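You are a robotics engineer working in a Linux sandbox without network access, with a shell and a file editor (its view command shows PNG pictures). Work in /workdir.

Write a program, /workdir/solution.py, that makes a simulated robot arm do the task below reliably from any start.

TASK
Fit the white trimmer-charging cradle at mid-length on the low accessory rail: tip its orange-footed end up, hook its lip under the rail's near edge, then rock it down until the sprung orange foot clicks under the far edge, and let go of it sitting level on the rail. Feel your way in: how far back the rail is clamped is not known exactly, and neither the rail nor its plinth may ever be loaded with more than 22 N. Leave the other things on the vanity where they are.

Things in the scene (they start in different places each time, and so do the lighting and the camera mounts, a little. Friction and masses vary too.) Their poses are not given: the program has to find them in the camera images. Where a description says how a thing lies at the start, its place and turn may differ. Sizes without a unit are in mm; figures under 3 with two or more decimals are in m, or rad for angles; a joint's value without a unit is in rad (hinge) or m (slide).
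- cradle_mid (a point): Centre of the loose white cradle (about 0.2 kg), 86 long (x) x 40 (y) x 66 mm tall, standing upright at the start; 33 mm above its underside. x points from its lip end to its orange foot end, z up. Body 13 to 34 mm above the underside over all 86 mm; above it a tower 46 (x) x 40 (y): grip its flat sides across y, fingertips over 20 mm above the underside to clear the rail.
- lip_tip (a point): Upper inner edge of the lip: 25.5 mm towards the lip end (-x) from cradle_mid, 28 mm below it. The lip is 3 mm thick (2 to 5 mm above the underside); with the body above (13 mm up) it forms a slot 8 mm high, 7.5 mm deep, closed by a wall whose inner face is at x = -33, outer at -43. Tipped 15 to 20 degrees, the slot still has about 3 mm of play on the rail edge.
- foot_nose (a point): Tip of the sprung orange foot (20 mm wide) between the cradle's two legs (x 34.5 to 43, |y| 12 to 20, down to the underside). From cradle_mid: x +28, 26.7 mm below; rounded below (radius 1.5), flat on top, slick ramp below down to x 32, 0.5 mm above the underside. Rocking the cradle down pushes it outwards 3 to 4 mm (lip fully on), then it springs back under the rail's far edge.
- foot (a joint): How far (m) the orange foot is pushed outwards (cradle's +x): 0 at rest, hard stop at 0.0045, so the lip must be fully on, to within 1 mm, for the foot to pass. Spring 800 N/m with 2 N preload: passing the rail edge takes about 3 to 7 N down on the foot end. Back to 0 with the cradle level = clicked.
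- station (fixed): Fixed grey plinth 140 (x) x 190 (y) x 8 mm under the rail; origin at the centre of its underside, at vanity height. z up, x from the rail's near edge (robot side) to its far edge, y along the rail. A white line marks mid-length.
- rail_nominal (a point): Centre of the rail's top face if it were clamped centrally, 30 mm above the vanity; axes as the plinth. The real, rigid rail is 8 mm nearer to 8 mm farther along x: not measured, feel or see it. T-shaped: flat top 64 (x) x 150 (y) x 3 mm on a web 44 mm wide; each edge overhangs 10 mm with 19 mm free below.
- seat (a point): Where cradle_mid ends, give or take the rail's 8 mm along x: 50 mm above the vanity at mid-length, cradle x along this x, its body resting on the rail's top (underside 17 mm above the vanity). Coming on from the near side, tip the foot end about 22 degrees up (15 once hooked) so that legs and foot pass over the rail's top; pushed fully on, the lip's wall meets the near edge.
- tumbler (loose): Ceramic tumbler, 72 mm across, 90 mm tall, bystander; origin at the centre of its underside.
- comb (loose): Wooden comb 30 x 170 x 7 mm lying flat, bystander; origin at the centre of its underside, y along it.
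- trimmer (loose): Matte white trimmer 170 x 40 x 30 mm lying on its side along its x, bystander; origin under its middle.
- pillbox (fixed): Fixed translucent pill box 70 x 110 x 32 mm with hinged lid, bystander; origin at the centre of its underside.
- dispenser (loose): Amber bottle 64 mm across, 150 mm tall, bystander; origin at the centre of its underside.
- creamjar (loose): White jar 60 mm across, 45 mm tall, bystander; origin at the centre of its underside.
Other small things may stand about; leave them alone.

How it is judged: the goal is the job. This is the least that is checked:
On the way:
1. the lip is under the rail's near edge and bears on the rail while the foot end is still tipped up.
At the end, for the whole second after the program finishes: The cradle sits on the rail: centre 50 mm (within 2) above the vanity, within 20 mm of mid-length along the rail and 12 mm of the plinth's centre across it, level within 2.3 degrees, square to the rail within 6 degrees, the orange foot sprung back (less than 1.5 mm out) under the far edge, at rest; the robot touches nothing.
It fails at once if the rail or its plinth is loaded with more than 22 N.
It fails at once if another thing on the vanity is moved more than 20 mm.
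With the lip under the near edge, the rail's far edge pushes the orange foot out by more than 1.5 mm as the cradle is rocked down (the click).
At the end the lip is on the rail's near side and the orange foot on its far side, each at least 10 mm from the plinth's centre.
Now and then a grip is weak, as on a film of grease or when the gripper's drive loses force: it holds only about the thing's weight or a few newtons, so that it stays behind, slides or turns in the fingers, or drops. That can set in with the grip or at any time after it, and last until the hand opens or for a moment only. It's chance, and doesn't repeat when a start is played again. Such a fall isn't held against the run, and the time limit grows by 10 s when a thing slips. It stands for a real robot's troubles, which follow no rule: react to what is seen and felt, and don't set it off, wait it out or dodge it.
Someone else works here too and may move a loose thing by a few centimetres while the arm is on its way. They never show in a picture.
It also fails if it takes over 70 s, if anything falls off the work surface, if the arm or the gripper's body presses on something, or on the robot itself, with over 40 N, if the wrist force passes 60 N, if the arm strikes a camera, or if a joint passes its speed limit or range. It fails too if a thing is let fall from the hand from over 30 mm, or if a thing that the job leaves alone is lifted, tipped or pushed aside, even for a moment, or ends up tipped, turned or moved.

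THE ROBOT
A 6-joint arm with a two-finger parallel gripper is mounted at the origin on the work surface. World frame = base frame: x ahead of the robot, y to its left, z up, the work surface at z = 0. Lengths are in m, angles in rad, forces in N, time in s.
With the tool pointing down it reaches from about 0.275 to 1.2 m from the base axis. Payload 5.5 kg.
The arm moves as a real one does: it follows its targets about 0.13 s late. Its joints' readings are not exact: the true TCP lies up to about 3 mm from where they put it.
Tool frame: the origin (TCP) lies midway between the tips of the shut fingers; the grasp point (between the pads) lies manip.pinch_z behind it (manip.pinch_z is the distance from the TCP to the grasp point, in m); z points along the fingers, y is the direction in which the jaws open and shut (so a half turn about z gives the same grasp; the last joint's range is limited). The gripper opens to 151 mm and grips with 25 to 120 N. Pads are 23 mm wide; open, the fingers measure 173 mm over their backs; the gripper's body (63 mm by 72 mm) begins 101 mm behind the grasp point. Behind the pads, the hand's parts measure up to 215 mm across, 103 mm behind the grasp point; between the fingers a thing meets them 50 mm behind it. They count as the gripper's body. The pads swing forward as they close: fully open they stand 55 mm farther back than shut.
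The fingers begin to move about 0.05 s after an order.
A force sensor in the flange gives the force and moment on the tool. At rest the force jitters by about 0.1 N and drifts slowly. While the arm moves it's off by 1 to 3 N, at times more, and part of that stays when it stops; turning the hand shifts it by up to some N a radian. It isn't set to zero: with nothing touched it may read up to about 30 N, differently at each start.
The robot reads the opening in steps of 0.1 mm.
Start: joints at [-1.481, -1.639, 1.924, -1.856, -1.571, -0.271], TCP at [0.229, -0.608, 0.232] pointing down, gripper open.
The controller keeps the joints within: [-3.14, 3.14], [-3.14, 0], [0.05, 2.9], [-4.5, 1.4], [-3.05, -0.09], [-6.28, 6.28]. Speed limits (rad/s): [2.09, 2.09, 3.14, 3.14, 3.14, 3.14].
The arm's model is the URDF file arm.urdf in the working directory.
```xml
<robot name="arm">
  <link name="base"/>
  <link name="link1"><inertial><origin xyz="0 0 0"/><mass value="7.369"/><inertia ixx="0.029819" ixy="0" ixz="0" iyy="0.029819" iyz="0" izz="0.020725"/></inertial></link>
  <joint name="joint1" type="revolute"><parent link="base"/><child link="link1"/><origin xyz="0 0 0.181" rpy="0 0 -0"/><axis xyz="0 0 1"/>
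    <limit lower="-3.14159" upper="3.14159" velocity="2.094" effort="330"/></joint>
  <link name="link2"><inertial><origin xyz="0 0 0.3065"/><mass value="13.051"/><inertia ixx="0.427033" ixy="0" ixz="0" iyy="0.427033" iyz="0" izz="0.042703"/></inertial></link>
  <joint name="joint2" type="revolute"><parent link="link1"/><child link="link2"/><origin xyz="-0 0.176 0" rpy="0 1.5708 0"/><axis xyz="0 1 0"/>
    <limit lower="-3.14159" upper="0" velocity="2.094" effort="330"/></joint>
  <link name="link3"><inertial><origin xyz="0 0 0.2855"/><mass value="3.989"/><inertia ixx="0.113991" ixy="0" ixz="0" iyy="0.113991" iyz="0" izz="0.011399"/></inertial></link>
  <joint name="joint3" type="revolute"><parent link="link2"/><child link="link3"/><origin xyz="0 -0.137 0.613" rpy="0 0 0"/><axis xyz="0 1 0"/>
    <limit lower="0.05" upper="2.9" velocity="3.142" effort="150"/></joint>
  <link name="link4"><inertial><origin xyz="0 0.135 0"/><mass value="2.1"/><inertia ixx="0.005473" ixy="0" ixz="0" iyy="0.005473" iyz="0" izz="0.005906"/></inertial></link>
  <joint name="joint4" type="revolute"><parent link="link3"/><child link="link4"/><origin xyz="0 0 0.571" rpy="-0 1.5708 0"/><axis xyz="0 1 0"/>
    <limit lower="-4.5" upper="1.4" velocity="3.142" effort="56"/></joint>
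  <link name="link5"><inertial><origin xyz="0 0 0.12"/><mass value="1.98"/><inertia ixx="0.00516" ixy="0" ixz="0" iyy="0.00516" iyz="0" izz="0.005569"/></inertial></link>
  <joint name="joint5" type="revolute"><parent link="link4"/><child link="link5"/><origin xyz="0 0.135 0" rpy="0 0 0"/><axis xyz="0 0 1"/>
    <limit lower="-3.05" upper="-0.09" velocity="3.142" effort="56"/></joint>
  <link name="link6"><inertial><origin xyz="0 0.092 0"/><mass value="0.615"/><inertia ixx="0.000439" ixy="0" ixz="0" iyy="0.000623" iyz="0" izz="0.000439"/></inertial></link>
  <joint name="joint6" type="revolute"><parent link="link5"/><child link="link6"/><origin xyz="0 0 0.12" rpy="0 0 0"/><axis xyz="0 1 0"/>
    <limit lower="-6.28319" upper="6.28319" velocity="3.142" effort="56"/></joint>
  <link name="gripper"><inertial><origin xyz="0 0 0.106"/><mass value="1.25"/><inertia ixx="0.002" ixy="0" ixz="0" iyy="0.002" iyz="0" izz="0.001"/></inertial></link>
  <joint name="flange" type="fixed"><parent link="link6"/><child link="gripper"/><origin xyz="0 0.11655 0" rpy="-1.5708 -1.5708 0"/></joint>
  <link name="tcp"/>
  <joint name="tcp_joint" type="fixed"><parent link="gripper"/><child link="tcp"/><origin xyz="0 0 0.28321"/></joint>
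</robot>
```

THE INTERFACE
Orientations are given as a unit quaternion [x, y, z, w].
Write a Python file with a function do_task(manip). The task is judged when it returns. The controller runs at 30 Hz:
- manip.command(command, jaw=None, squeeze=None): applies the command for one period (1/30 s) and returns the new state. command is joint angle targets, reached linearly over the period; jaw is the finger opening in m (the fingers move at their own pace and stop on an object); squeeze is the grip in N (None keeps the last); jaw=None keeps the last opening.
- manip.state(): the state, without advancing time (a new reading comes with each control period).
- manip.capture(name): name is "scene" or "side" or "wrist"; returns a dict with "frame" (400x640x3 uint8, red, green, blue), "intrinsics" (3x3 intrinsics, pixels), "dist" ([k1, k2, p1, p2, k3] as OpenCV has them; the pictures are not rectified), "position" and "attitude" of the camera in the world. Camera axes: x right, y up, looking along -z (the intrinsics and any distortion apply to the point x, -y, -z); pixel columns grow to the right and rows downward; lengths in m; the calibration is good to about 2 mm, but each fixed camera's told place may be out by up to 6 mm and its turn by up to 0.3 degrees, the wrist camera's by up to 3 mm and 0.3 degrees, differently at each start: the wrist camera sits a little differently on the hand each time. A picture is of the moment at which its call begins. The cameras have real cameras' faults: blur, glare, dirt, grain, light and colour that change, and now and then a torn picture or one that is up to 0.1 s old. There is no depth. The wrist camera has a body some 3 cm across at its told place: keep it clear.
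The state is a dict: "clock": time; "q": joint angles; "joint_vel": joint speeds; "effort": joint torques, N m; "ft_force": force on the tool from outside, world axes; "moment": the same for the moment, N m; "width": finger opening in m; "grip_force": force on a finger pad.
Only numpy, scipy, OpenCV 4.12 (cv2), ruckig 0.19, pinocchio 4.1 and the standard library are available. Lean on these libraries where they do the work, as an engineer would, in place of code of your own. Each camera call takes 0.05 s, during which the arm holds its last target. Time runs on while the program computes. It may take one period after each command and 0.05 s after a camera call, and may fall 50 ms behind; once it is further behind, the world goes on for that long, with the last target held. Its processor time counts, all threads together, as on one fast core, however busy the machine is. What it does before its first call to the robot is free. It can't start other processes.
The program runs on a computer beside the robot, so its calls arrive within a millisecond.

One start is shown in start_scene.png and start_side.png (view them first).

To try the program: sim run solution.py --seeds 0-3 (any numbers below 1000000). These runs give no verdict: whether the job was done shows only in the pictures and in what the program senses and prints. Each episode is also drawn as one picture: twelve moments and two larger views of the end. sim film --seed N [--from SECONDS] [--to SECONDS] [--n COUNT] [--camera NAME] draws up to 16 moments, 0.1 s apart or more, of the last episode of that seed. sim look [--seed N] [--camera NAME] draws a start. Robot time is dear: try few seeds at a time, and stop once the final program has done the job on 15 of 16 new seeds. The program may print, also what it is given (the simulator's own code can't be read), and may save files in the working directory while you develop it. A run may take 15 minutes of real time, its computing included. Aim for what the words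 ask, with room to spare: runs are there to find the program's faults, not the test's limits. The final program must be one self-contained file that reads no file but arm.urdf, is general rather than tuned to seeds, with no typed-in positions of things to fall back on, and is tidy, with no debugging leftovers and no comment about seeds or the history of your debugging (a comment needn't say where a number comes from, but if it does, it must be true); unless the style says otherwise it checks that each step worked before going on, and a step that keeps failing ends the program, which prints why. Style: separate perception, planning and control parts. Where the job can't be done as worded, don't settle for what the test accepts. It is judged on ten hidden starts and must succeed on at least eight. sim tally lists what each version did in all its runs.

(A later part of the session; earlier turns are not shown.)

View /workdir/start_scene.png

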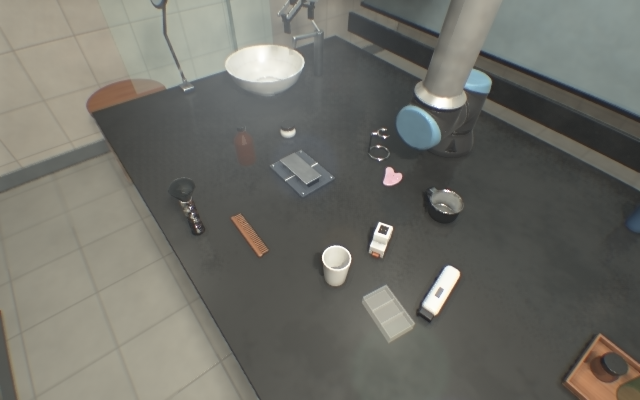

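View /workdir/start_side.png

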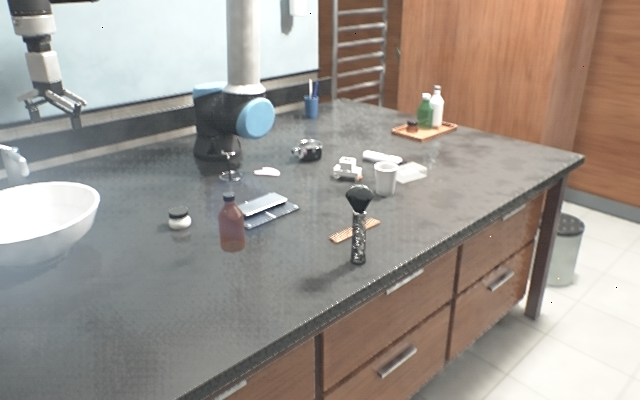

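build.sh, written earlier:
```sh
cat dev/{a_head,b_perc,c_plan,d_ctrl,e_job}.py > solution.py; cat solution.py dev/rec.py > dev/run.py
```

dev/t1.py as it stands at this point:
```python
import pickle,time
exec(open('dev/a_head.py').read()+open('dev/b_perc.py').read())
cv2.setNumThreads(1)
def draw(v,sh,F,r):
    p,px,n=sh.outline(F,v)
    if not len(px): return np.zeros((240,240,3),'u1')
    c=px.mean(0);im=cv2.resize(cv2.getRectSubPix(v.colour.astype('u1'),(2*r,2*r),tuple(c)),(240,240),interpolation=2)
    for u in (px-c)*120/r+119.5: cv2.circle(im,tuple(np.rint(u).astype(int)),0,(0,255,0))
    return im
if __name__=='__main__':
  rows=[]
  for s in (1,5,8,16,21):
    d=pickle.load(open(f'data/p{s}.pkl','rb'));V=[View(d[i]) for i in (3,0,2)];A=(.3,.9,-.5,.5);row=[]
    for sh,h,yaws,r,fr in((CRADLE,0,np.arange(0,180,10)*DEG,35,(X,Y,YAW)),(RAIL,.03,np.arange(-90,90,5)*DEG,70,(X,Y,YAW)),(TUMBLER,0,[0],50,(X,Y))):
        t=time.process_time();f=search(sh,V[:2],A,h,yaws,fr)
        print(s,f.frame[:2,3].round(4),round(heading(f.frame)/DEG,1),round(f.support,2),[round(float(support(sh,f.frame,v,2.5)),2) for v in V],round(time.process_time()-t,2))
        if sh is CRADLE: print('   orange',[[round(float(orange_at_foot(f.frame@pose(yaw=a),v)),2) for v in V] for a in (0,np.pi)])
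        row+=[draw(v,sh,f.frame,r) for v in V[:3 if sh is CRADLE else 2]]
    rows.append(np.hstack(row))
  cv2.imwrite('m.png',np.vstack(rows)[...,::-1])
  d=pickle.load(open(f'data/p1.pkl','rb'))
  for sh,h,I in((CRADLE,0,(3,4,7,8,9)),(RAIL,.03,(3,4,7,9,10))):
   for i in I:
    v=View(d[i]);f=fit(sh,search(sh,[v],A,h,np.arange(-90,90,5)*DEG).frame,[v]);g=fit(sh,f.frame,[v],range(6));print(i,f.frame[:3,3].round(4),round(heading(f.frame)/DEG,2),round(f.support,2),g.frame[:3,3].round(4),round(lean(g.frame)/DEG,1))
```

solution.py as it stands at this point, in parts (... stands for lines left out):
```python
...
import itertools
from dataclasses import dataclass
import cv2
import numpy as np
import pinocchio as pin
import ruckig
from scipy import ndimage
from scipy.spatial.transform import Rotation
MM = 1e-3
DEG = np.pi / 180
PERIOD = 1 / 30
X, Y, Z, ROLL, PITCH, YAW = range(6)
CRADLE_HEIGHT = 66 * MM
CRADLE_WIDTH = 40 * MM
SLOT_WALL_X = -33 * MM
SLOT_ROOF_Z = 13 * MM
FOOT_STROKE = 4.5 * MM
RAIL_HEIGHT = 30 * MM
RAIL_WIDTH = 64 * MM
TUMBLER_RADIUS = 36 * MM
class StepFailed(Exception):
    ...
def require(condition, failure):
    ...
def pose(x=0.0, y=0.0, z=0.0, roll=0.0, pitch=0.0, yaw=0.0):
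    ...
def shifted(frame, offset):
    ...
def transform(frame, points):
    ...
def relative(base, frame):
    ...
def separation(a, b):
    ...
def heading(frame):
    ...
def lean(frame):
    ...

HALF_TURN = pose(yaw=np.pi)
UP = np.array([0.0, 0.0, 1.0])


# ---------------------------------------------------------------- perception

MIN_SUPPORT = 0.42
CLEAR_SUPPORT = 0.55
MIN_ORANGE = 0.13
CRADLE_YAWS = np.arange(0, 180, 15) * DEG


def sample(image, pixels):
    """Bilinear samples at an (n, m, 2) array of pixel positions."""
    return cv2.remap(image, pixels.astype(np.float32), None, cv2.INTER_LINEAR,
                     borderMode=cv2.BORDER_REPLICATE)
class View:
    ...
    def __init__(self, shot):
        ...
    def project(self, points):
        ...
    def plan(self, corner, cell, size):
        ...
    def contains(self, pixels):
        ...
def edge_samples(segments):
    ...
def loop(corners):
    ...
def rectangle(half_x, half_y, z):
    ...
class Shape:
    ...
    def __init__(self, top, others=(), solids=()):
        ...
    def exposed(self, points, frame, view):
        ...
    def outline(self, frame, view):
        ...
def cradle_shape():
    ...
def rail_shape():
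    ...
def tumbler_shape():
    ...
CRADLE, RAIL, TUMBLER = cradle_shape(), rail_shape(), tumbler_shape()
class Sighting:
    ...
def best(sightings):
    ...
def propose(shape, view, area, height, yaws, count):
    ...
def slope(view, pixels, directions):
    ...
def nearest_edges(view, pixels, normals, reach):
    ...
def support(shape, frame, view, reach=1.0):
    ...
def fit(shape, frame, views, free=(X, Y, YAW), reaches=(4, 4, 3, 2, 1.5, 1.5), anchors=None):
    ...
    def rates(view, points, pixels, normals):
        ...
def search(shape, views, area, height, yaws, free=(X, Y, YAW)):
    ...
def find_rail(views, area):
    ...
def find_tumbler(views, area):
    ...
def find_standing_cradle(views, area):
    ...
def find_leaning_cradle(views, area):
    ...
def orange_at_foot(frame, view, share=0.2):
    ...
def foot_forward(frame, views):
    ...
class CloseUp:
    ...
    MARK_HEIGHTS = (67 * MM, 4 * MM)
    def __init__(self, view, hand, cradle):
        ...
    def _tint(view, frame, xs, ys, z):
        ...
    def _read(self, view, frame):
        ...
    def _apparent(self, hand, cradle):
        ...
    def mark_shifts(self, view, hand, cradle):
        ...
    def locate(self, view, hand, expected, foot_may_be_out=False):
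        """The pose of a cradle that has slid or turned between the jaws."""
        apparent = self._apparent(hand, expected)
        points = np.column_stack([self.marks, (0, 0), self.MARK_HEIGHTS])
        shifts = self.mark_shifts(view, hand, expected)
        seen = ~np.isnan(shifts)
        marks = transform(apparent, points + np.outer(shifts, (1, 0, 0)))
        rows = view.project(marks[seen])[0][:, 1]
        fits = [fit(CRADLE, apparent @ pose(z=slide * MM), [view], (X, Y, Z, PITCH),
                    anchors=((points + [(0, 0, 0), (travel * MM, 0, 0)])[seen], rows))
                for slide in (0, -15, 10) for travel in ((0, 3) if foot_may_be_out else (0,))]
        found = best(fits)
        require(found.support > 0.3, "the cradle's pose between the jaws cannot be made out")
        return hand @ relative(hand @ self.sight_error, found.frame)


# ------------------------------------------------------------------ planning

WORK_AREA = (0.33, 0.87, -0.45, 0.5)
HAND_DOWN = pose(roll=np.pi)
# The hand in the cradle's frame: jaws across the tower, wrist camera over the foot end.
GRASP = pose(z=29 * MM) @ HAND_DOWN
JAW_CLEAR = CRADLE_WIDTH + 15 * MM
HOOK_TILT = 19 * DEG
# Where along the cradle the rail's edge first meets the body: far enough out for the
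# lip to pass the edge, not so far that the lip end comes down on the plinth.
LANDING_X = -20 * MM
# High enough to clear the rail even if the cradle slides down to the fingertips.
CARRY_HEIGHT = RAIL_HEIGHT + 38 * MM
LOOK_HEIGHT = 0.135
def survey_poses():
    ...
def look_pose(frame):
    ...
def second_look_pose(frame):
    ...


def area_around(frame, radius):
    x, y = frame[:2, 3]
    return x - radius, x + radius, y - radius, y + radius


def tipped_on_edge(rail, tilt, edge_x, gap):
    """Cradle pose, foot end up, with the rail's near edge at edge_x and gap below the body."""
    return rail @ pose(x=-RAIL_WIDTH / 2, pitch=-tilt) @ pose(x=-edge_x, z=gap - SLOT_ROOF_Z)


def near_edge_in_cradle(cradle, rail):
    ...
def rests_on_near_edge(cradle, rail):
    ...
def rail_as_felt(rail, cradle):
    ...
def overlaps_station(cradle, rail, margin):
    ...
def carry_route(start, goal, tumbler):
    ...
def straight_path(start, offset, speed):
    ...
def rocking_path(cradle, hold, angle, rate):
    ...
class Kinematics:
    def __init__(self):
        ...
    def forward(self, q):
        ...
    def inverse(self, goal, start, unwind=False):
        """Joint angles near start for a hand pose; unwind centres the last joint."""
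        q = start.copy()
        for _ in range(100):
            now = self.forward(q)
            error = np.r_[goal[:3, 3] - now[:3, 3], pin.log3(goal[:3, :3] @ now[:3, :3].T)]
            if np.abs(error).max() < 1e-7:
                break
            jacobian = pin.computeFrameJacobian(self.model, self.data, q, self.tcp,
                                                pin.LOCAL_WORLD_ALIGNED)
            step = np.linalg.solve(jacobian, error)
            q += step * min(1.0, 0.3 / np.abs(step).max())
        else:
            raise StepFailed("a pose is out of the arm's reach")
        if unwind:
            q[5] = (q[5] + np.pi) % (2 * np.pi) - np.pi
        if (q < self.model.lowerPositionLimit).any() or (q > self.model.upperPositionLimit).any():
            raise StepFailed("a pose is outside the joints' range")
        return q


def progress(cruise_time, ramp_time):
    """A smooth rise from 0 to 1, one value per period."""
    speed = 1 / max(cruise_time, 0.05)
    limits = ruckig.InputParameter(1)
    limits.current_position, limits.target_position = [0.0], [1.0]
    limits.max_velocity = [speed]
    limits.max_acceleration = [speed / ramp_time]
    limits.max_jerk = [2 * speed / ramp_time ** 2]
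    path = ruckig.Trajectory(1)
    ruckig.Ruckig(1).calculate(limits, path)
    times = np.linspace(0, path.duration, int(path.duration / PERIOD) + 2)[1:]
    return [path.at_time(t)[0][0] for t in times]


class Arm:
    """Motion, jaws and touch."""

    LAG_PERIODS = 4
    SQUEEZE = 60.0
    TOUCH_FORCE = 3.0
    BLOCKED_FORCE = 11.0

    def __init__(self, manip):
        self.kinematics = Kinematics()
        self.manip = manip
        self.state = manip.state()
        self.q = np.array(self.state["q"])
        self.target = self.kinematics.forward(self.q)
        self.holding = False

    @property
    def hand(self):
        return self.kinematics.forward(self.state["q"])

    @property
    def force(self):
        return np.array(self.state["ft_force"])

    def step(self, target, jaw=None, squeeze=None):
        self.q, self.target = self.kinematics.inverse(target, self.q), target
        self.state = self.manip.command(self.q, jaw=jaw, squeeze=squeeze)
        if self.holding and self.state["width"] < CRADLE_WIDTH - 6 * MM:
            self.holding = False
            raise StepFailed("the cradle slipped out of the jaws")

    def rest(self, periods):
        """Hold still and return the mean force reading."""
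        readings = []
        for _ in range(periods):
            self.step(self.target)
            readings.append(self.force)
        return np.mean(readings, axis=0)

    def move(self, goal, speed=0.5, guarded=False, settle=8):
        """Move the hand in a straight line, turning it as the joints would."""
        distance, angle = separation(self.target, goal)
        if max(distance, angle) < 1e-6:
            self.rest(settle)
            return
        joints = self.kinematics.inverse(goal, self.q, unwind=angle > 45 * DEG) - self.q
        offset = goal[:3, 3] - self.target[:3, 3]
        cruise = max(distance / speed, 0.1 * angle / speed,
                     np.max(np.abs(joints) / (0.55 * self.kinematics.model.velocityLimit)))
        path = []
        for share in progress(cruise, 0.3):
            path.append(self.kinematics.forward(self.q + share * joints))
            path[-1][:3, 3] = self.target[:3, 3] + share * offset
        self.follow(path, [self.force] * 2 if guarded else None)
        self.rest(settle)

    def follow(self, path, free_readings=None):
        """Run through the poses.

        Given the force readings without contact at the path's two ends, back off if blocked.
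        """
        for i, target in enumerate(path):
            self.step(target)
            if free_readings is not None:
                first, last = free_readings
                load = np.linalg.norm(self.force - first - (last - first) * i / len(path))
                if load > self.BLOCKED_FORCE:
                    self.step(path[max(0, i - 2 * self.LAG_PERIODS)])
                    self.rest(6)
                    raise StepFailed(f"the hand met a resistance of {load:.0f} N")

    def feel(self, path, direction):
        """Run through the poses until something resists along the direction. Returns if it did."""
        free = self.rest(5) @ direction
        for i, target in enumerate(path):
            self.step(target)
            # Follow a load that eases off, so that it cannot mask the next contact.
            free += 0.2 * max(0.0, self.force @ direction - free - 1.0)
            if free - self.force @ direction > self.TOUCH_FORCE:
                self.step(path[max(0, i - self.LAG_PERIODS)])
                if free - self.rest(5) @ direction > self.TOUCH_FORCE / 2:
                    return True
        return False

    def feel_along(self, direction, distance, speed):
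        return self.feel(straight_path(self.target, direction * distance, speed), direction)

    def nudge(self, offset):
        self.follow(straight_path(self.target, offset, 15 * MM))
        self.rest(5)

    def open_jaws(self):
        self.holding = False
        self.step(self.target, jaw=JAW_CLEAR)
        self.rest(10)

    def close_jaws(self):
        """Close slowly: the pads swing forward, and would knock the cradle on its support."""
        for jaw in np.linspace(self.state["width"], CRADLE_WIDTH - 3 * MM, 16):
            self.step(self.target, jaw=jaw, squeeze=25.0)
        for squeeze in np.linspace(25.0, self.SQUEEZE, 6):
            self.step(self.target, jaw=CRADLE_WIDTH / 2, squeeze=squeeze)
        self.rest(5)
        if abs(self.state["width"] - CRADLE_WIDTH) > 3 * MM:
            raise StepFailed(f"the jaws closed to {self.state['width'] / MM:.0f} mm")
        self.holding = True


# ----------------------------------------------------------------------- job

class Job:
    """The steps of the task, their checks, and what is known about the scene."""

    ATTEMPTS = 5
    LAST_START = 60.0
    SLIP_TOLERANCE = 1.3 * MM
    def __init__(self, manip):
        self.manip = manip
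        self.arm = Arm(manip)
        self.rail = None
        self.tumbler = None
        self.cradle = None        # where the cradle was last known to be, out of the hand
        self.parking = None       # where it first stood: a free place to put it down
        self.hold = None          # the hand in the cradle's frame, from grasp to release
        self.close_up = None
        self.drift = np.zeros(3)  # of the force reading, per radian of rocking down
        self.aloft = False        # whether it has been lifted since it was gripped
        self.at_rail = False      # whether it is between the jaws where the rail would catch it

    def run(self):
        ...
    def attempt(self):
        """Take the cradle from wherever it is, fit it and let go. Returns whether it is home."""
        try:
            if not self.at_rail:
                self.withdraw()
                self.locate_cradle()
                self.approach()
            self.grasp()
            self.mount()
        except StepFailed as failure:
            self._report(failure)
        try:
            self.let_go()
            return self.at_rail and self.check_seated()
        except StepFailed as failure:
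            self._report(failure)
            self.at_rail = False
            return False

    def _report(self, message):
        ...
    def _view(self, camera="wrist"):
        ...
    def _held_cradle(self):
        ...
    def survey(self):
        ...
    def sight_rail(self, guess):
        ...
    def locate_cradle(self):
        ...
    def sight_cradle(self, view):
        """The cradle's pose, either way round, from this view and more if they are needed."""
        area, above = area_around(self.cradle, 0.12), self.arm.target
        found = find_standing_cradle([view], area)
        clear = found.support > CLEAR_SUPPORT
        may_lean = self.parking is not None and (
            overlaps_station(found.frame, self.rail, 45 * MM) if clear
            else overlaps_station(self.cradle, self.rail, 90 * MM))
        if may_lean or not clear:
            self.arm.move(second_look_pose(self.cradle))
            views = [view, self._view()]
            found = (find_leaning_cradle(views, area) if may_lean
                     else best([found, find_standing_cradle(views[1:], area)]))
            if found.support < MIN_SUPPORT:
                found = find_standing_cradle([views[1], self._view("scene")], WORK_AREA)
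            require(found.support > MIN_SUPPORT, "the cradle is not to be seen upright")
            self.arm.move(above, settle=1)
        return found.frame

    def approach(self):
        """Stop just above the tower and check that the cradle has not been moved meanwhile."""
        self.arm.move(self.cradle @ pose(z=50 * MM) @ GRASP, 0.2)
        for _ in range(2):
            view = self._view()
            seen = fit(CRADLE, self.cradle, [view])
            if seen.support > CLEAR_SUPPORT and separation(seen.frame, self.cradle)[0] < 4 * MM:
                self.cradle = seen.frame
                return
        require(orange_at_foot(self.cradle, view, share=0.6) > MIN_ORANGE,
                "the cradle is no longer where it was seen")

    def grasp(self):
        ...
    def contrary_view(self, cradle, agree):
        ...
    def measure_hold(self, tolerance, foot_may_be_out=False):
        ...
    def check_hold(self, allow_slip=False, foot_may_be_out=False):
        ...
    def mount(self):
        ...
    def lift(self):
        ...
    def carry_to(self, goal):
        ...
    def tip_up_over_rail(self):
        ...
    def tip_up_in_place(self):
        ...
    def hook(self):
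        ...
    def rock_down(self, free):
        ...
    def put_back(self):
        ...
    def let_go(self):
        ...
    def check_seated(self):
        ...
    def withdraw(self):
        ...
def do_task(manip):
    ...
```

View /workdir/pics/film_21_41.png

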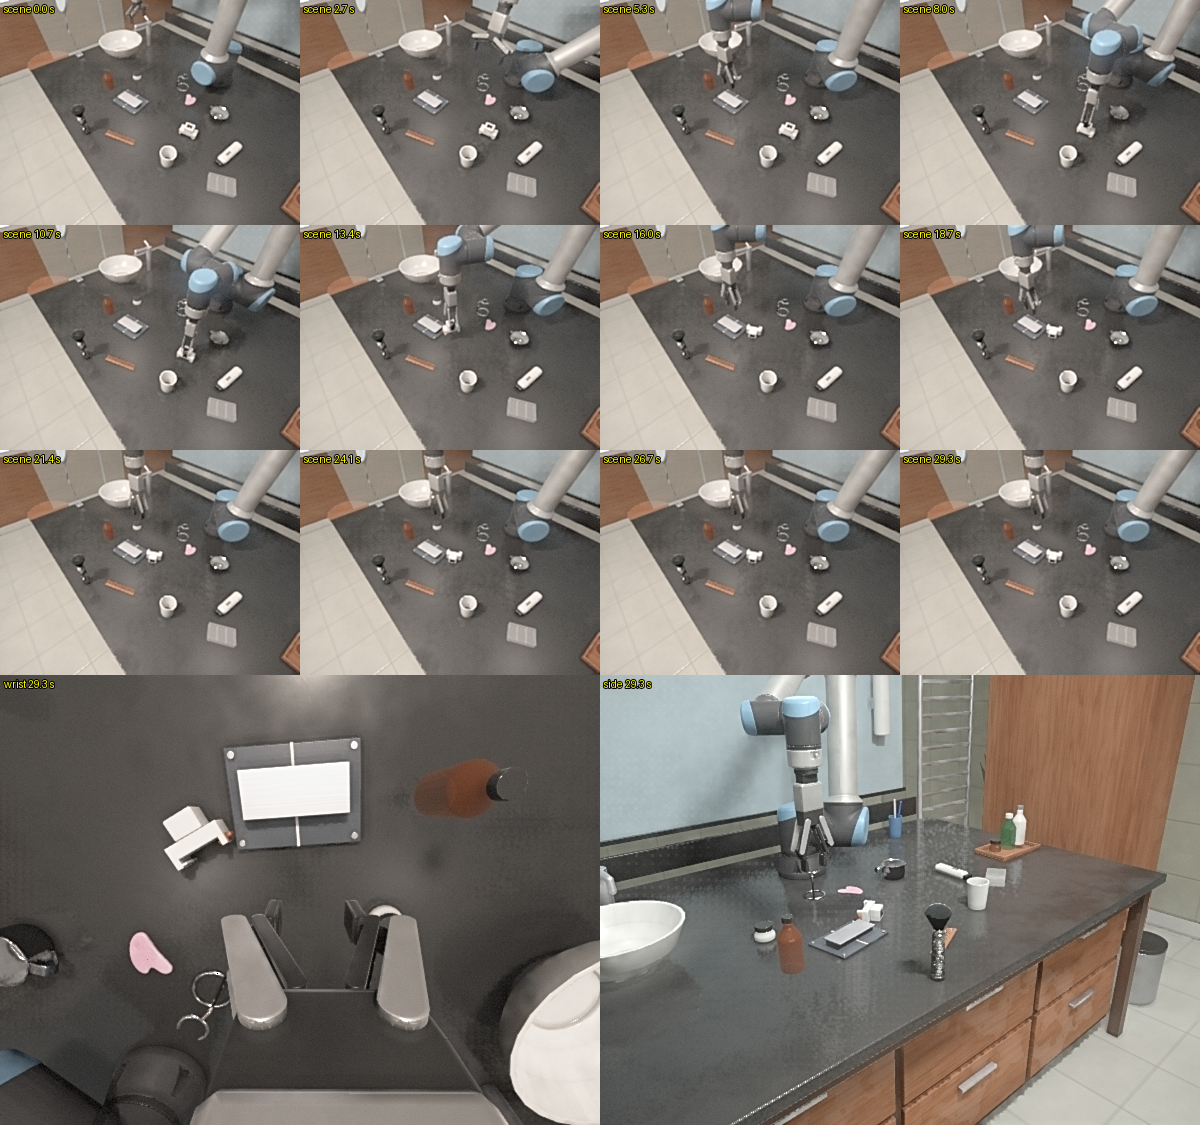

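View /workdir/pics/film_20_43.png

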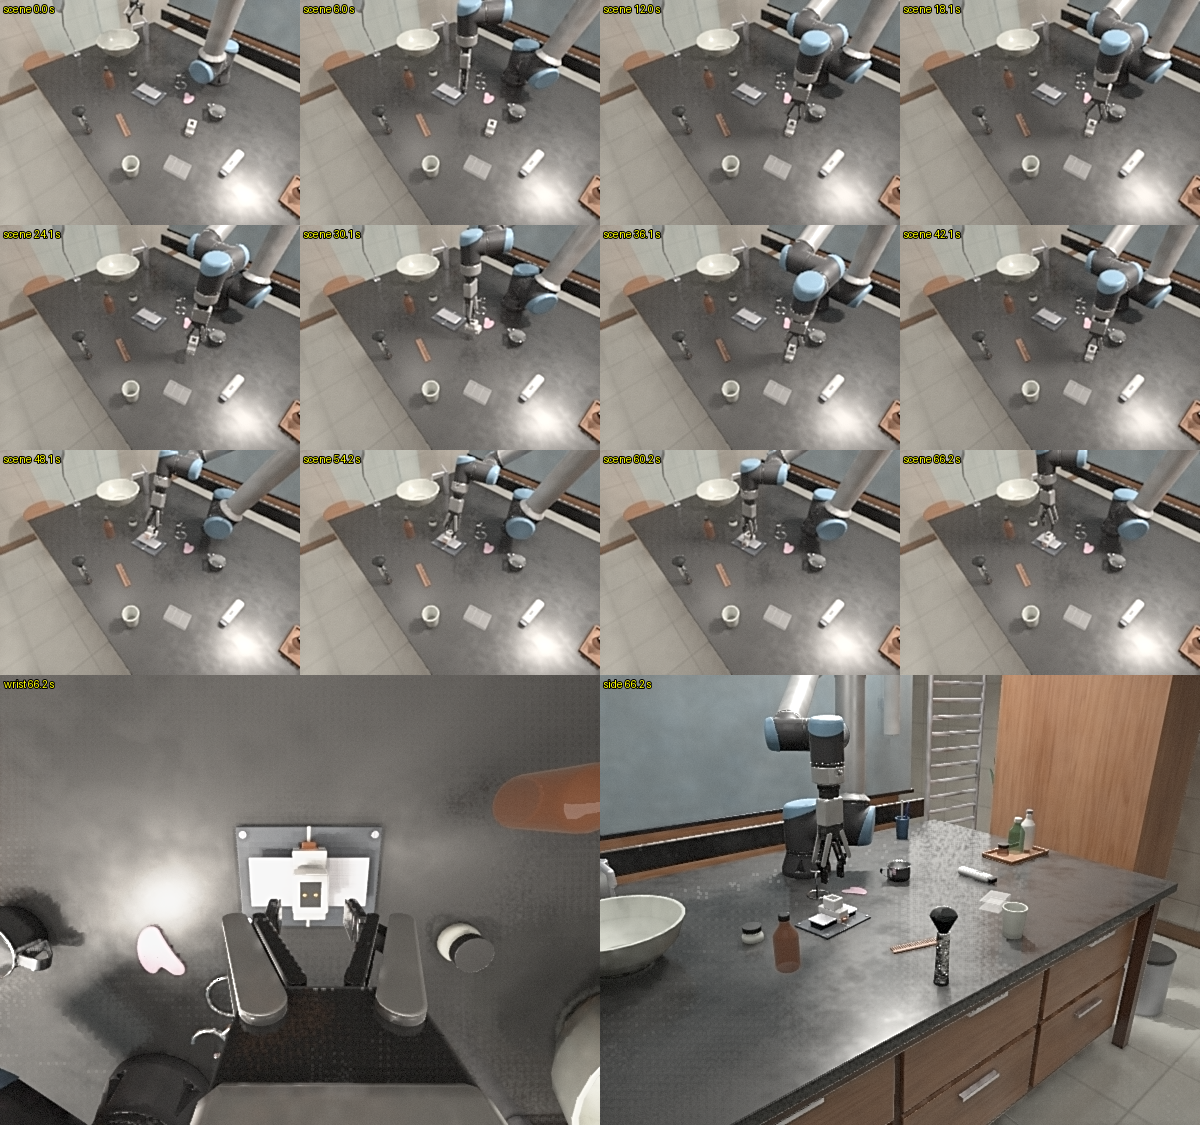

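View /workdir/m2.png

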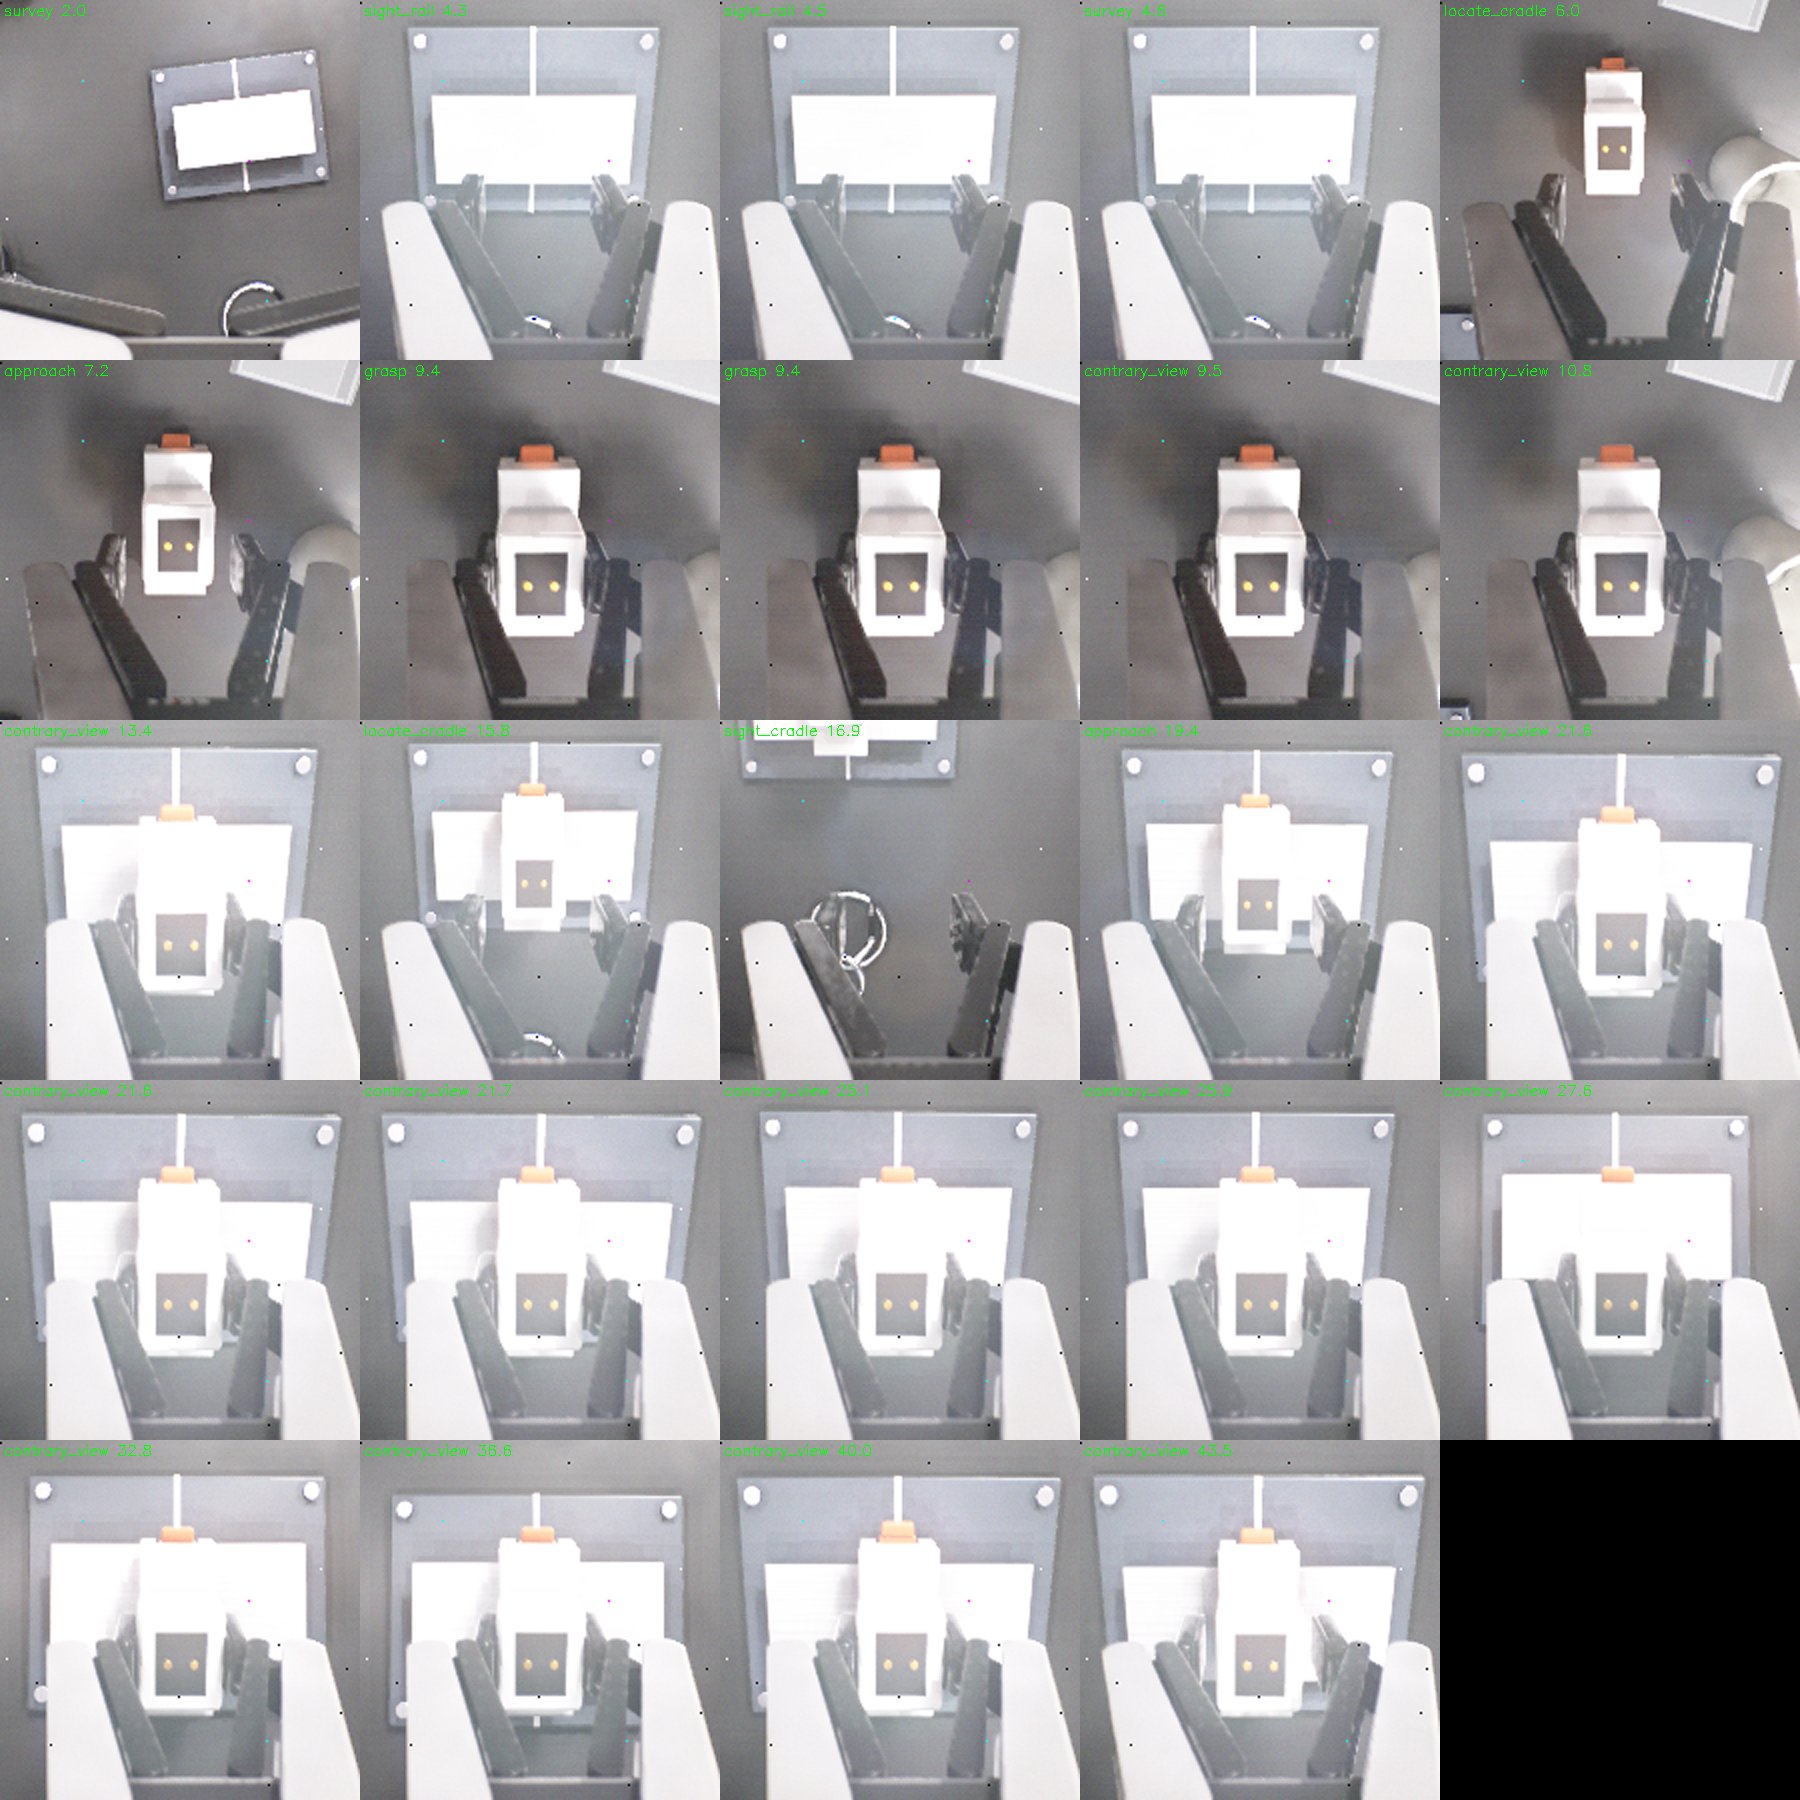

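```bash
cd /workdir; python3 - <<'E'
exec(open('dev/ed.py').read())
s=open('dev/c_plan.py').read()
s=cut(s,"# The hand in the cradle's frame","JAW_CLEAR","")
s=rep(s,"def tipped_on_edge",'''def plan_grasp(cradle, tumbler):
    """The hand in the cradle's frame: jaws across the tower, wrist camera over the foot end.

    Beside the tumbler the grip is higher, which lifts the knuckles above its rim.
    """
    fingertips = 29 * MM
    if tumbler is not None:
        place = relative(cradle, pose(*tumbler))[:2, 3]
        beyond_knuckles = np.maximum(np.abs(place) - KNUCKLE_HALF_SIZE, 0)
        if np.linalg.norm(beyond_knuckles) < TUMBLER_RADIUS + 15 * MM:
            fingertips = 41 * MM
    return pose(z=fingertips) @ HAND_DOWN


def tipped_on_edge''')
s=rep(s,"HOOK_TILT =","KNUCKLE_HALF_SIZE = (20 * MM, 65 * MM)\nHOOK_TILT =")
open('dev/c_plan.py','w').write(s)
s=open('dev/b_perc.py').read()
s=rep(s,"MIN_SUPPORT = 0.42\nCLEAR_SUPPORT = 0.55\n","MIN_SUPPORT = 0.42\nFAINT_SUPPORT = 0.33  # enough over the rail, where the cradle is white on white\nCLEAR_SUPPORT = 0.55  # enough to need no second look\n")
s=rep(s,'''require(found.support > 0.3, "the cradle's pose between the jaws cannot be made out")''','''require(found.support > FAINT_SUPPORT, "cannot make out the cradle's pose in the jaws")''')
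open('dev/b_perc.py','w').write(s)
s=open('dev/e_job.py').read()
s=rep(s,"self.cradle @ pose(z=50 * MM) @ GRASP","self.cradle @ pose(z=CRADLE_HEIGHT + 13 * MM) @ HAND_DOWN")
s=rep(s,"        self.at_rail = False\n        self.arm.move(self.cradle @ GRASP","        self.at_rail = False\n        hold = plan_grasp(self.cradle, self.tumbler)\n        self.arm.move(self.cradle @ GRASP").replace("GRASP","hold")
s=rep(s,'''            if found.support < MIN_SUPPORT:
                found = find_standing_cradle([views[1], self._view("scene")], WORK_AREA)
            require(''','''            if found.support < (FAINT_SUPPORT if may_lean else MIN_SUPPORT):
                found = find_standing_cradle([views[1], self._view("scene")], WORK_AREA)
                require(''')
s=rep(s,"SLIP_TOLERANCE = 1.3 * MM","SLIP_TOLERANCE = 1.6 * MM")
open('dev/e_job.py','w').write(s)
s=open('dev/d_ctrl.py').read()
s=cut(s,"        if (q < self.model.lower","        return q",'''        require(np.all((q > self.model.lowerPositionLimit) & (q < self.model.upperPositionLimit)),
                "a pose is outside the joints' range")
''')
s=cut(s,'        if abs(self.state["width"] - CRADLE',"        self.holding = True",'''        width = self.state["width"]
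        require(abs(width - CRADLE_WIDTH) < 3 * MM, f"the jaws closed to {width / MM:.0f} mm")
''')
open('dev/d_ctrl.py','w').write(s)
E
bash dev/build.sh; awk 'length>100' solution.py; sim run dev/run.py --seeds 1,13,22 | grep -v drawn; sed -n '/- planning/,/- job/p' solution.py
```

```text
seed 1: ran (35.72 s, 0.97 s of it while the program computed)
  peaks (forces smoothed over 0.04 s; joint_speed as a share of its limit): {'wrist_N': 6.63, 'joint_speed': 0.56}
  printed:
    Done: the cradle sits level on the rail and its foot has sprung back.
    data/r2751.pkl R0.81 C0.69 T[0.7  0.19] R0.79 R0.79 C0.79 T[0.7  0.19] edge(16.5,-17.0) (0.0 0.0) (0.0 0.2) (-0.1 -0.1) (0.0 0.1) feel26.0- edge(-20.0,6.0) feel5.6 (0.0 0.0) edge(-20.0,1.7) feel12.7 feel1.9 (-0.0 -0.2) (-0.1 3.1) feel1.9 feel3.0 (-1.0 -0.9)
seed 13: ran (33.36 s, 0.91 s of it while the program computed)
  peaks (forces smoothed over 0.04 s; joint_speed as a share of its limit): {'wrist_N': 5.95, 'joint_speed': 0.56}; upsets: ['cradle was moved 32 mm at 4.3 s']
  printed:
    Done: the cradle sits level on the rail and its foot has sprung back.
    data/r2750.pkl R0.73 C0.59 T[0.74 0.16] R0.82 R0.82 C0.57 TNone edge(-14.2,-17.0) (-0.0 0.0) (-0.0 -0.1) (0.1 -0.8) (0.2 -0.7) feel26.0- edge(-20.0,6.0) feel5.1 (0.2 -0.8) edge(-20.0,2.2) feel12.7 feel1.8 (0.1 -0.9) (0.1 2.4) feel2.2 feel3.1 (-1.4 -2.0)
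seed 22: ran (33.45 s, 0.9 s of it while the program computed)
  peaks (forces smoothed over 0.04 s; joint_speed as a share of its limit): {'wrist_N': 7.27, 'joint_speed': 0.55}
  printed:
    Done: the cradle sits level on the rail and its foot has sprung back.
    data/r2748.pkl R0.81 C0.53 T[0.71 0.21] R0.79 R0.79 C0.84 T[0.72 0.21] edge(32.8,-17.0) (-0.0 0.0) (0.0 0.0) (0.1 0.2) (0.2 0.2) feel26.0- edge(-20.0,6.0) feel5.3 (0.2 0.1) edge(-20.0,2.0) feel12.5 feel1.9 (0.2 0.1) (0.1 3.2) feel2.2 feel3.0 (-1.0 -0.9)
3 run
# ------------------------------------------------------------------ planning

WORK_AREA = (0.33, 0.87, -0.45, 0.5)
HAND_DOWN = pose(roll=np.pi)
JAW_CLEAR = CRADLE_WIDTH + 15 * MM
KNUCKLE_HALF_SIZE = (20 * MM, 65 * MM)
HOOK_TILT = 19 * DEG
# Where along the cradle the rail's edge first meets the body: far enough out for the
# lip to pass the edge, not so far that the lip end comes down on the plinth.
LANDING_X = -20 * MM
# High enough to clear the rail even if the cradle slides down to the fingertips.
CARRY_HEIGHT = RAIL_HEIGHT + 38 * MM
LOOK_HEIGHT = 0.135


def survey_poses():
    """Hand poses from which the wrist camera looks straight down on the work area."""
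    return [pose(0.40, y, 0.28, pitch=-18 * DEG) @ HAND_DOWN for y in (0.0, 0.18, -0.18)]


def look_pose(frame):
    """Hand pose for a close look. It is the same over the rail and over the cradle, so that
    an error in the camera's mount shifts both alike."""
    return pose(*frame[:2, 3], LOOK_HEIGHT, yaw=heading(frame)) @ HAND_DOWN


def second_look_pose(frame):
    """Hand pose for another angle on a thing, which moves glare off it and gives depth."""
    return look_pose(frame) @ pose(-0.11, 0.04, -0.06)


def area_around(frame, radius):
    x, y = frame[:2, 3]
    return x - radius, x + radius, y - radius, y + radius


def plan_grasp(cradle, tumbler):
    """The hand in the cradle's frame: jaws across the tower, wrist camera over the foot end.

    Beside the tumbler the grip is higher, which lifts the knuckles above its rim.
    """
    fingertips = 29 * MM
    if tumbler is not None:
        place = relative(cradle, pose(*tumbler))[:2, 3]
        beyond_knuckles = np.maximum(np.abs(place) - KNUCKLE_HALF_SIZE, 0)
        if np.linalg.norm(beyond_knuckles) < TUMBLER_RADIUS + 15 * MM:
            fingertips = 41 * MM
    return pose(z=fingertips) @ HAND_DOWN


def tipped_on_edge(rail, tilt, edge_x, gap):
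    """Cradle pose, foot end up, with the rail's near edge at edge_x and gap below the body."""
    return rail @ pose(x=-RAIL_WIDTH / 2, pitch=-tilt) @ pose(x=-edge_x, z=gap - SLOT_ROOF_Z)


def near_edge_in_cradle(cradle, rail):
    """The edge_x and gap, as for tipped_on_edge, of a cradle at the rail."""
    along = relative(rail, cradle)[1, 3]
    x, _, z = transform(relative(cradle, rail), np.array([-RAIL_WIDTH / 2, along, 0]))
    return x, SLOT_ROOF_Z - z


def rests_on_near_edge(cradle, rail):
    """Whether the cradle lies across the rail with its lip down over the near edge."""
    edge_x, gap = near_edge_in_cradle(cradle, rail)
    local = relative(rail, cradle)
    return (SLOT_WALL_X - 6 * MM < edge_x < 3 * MM and abs(gap) < 7 * MM
            and abs(local[1, 3]) < 65 * MM and abs(heading(local)) < 15 * DEG)


def rail_as_felt(rail, cradle):
    """The rail moved along its x so that its near edge is at the back of the cradle's slot."""
    wall = transform(relative(rail, cradle), np.array([SLOT_WALL_X, 0, SLOT_ROOF_Z - 4 * MM]))
    return rail @ pose(x=wall[0] + RAIL_WIDTH / 2)


def overlaps_station(cradle, rail, margin):
    """Whether the cradle's middle is over the plinth, or within the margin of it."""
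    x, y = np.abs(relative(rail, cradle)[:2, 3])
    return x < 78 * MM + margin and y < 95 * MM + margin


def carry_route(start, goal, tumbler):
    """Level cradle poses at carrying height from start to goal, going round the tumbler."""
    a, b = start[:2, 3], goal[:2, 3]
    places = [b]
    if tumbler is not None:
        clearance = TUMBLER_RADIUS + 80 * MM
        share = (tumbler - a) @ (b - a) / ((b - a) @ (b - a) + 1e-9)
        aside = a + share * (b - a) - tumbler
        if 0 < share < 1 and np.linalg.norm(aside) < clearance:
            places.insert(0, tumbler + aside * 1.15 * clearance / np.linalg.norm(aside))
    return [pose(*place, CARRY_HEIGHT, yaw=heading(goal)) for place in places]


def straight_path(start, offset, speed):
    """Poses, one per period, along an offset in world axes."""
    count = int(np.linalg.norm(offset) / (speed * PERIOD)) + 1
    return [shifted(start, offset * (i + 1) / count) for i in range(count)]


def rocking_path(cradle, hold, angle, rate):
    """Hand poses, one per period, that lower the foot end about the back of the slot."""
    pivot = cradle @ pose(x=SLOT_WALL_X, z=SLOT_ROOF_Z - 3 * MM)
    hand = relative(pivot, cradle @ hold)
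    shares = np.linspace(0, 1, int(angle / (rate * PERIOD)) + 2)[1:]
    return [pivot @ pose(pitch=angle * share) @ hand for share in shares]


# ------------------------------------------------------------------- control

class Kinematics:
    def __init__(self):
        self.model = pin.buildModelFromUrdf("arm.urdf")
        self.data = self.model.createData()
        self.tcp = self.model.getFrameId("tcp")

    def forward(self, q):
        pin.framesForwardKinematics(self.model, self.data, np.asarray(q, float))
        return self.data.oMf[self.tcp].homogeneous.copy()

    def inverse(self, goal, start, unwind=False):
        """Joint angles near start for a hand pose; unwind centres the last joint."""
        q = start.copy()
        for _ in range(100):
            now = self.forward(q)
            error = np.r_[goal[:3, 3] - now[:3, 3], pin.log3(goal[:3, :3] @ now[:3, :3].T)]
            if np.abs(error).max() < 1e-7:
                break
            jacobian = pin.computeFrameJacobian(self.model, self.data, q, self.tcp,
                                                pin.LOCAL_WORLD_ALIGNED)
            step = np.linalg.solve(jacobian, error)
            q += step * min(1.0, 0.3 / np.abs(step).max())
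        else:
            raise StepFailed("a pose is out of the arm's reach")
        if unwind:
            q[5] = (q[5] + np.pi) % (2 * np.pi) - np.pi
        require(np.all((q > self.model.lowerPositionLimit) & (q < self.model.upperPositionLimit)),
                "a pose is outside the joints' range")
        return q


def progress(cruise_time, ramp_time):
    """A smooth rise from 0 to 1, one value per period."""
    speed = 1 / max(cruise_time, 0.05)
    limits = ruckig.InputParameter(1)
    limits.current_position, limits.target_position = [0.0], [1.0]
    limits.max_velocity = [speed]
    limits.max_acceleration = [speed / ramp_time]
    limits.max_jerk = [2 * speed / ramp_time ** 2]
    path = ruckig.Trajectory(1)
    ruckig.Ruckig(1).calculate(limits, path)
    times = np.linspace(0, path.duration, int(path.duration / PERIOD) + 2)[1:]
    return [path.at_time(t)[0][0] for t in times]


class Arm:
    """Motion, jaws and touch."""

    LAG_PERIODS = 4
    SQUEEZE = 60.0
    TOUCH_FORCE = 3.0
    BLOCKED_FORCE = 11.0

    def __init__(self, manip):
        self.kinematics = Kinematics()
        self.manip = manip
        self.state = manip.state()
        self.q = np.array(self.state["q"])
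        self.target = self.kinematics.forward(self.q)
        self.holding = False

    @property
    def hand(self):
        return self.kinematics.forward(self.state["q"])

    @property
    def force(self):
        return np.array(self.state["ft_force"])

    def step(self, target, jaw=None, squeeze=None):
        self.q, self.target = self.kinematics.inverse(target, self.q), target
        self.state = self.manip.command(self.q, jaw=jaw, squeeze=squeeze)
        if self.holding and self.state["width"] < CRADLE_WIDTH - 6 * MM:
            self.holding = False
            raise StepFailed("the cradle slipped out of the jaws")

    def rest(self, periods):
        """Hold still and return the mean force reading."""
        readings = []
        for _ in range(periods):
            self.step(self.target)
            readings.append(self.force)
        return np.mean(readings, axis=0)

    def move(self, goal, speed=0.5, guarded=False, settle=8):
        """Move the hand in a straight line, turning it as the joints would."""
        distance, angle = separation(self.target, goal)
        if max(distance, angle) < 1e-6:
            self.rest(settle)
            return
        joints = self.kinematics.inverse(goal, self.q, unwind=angle > 45 * DEG) - self.q
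        offset = goal[:3, 3] - self.target[:3, 3]
        cruise = max(distance / speed, 0.1 * angle / speed,
                     np.max(np.abs(joints) / (0.55 * self.kinematics.model.velocityLimit)))
        path = []
        for share in progress(cruise, 0.3):
            path.append(self.kinematics.forward(self.q + share * joints))
            path[-1][:3, 3] = self.target[:3, 3] + share * offset
        self.follow(path, [self.force] * 2 if guarded else None)
        self.rest(settle)

    def follow(self, path, free_readings=None):
        """Run through the poses.

        Given the force readings without contact at the path's two ends, back off if blocked.
        """
        for i, target in enumerate(path):
            self.step(target)
            if free_readings is not None:
                first, last = free_readings
                load = np.linalg.norm(self.force - first - (last - first) * i / len(path))
                if load > self.BLOCKED_FORCE:
                    self.step(path[max(0, i - 2 * self.LAG_PERIODS)])
                    self.rest(6)
                    raise StepFailed(f"the hand met a resistance of {load:.0f} N")

    def feel(self, path, direction):
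        """Run through the poses until something resists along the direction. Returns if it did."""
        free = self.rest(5) @ direction
        for i, target in enumerate(path):
            self.step(target)
            # Follow a load that eases off, so that it cannot mask the next contact.
            free += 0.2 * max(0.0, self.force @ direction - free - 1.0)
            if free - self.force @ direction > self.TOUCH_FORCE:
                self.step(path[max(0, i - self.LAG_PERIODS)])
                if free - self.rest(5) @ direction > self.TOUCH_FORCE / 2:
                    return True
        return False

    def feel_along(self, direction, distance, speed):
        return self.feel(straight_path(self.target, direction * distance, speed), direction)

    def nudge(self, offset):
        self.follow(straight_path(self.target, offset, 15 * MM))
        self.rest(5)

    def open_jaws(self):
        self.holding = False
        self.step(self.target, jaw=JAW_CLEAR)
        self.rest(10)

    def close_jaws(self):
        """Close slowly: the pads swing forward, and would knock the cradle on its support."""
        for jaw in np.linspace(self.state["width"], CRADLE_WIDTH - 3 * MM, 16):
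            self.step(self.target, jaw=jaw, squeeze=25.0)
        for squeeze in np.linspace(25.0, self.SQUEEZE, 6):
            self.step(self.target, jaw=CRADLE_WIDTH / 2, squeeze=squeeze)
        self.rest(5)
        width = self.state["width"]
        require(abs(width - CRADLE_WIDTH) < 3 * MM, f"the jaws closed to {width / MM:.0f} mm")
        self.holding = True


# ----------------------------------------------------------------------- job
```

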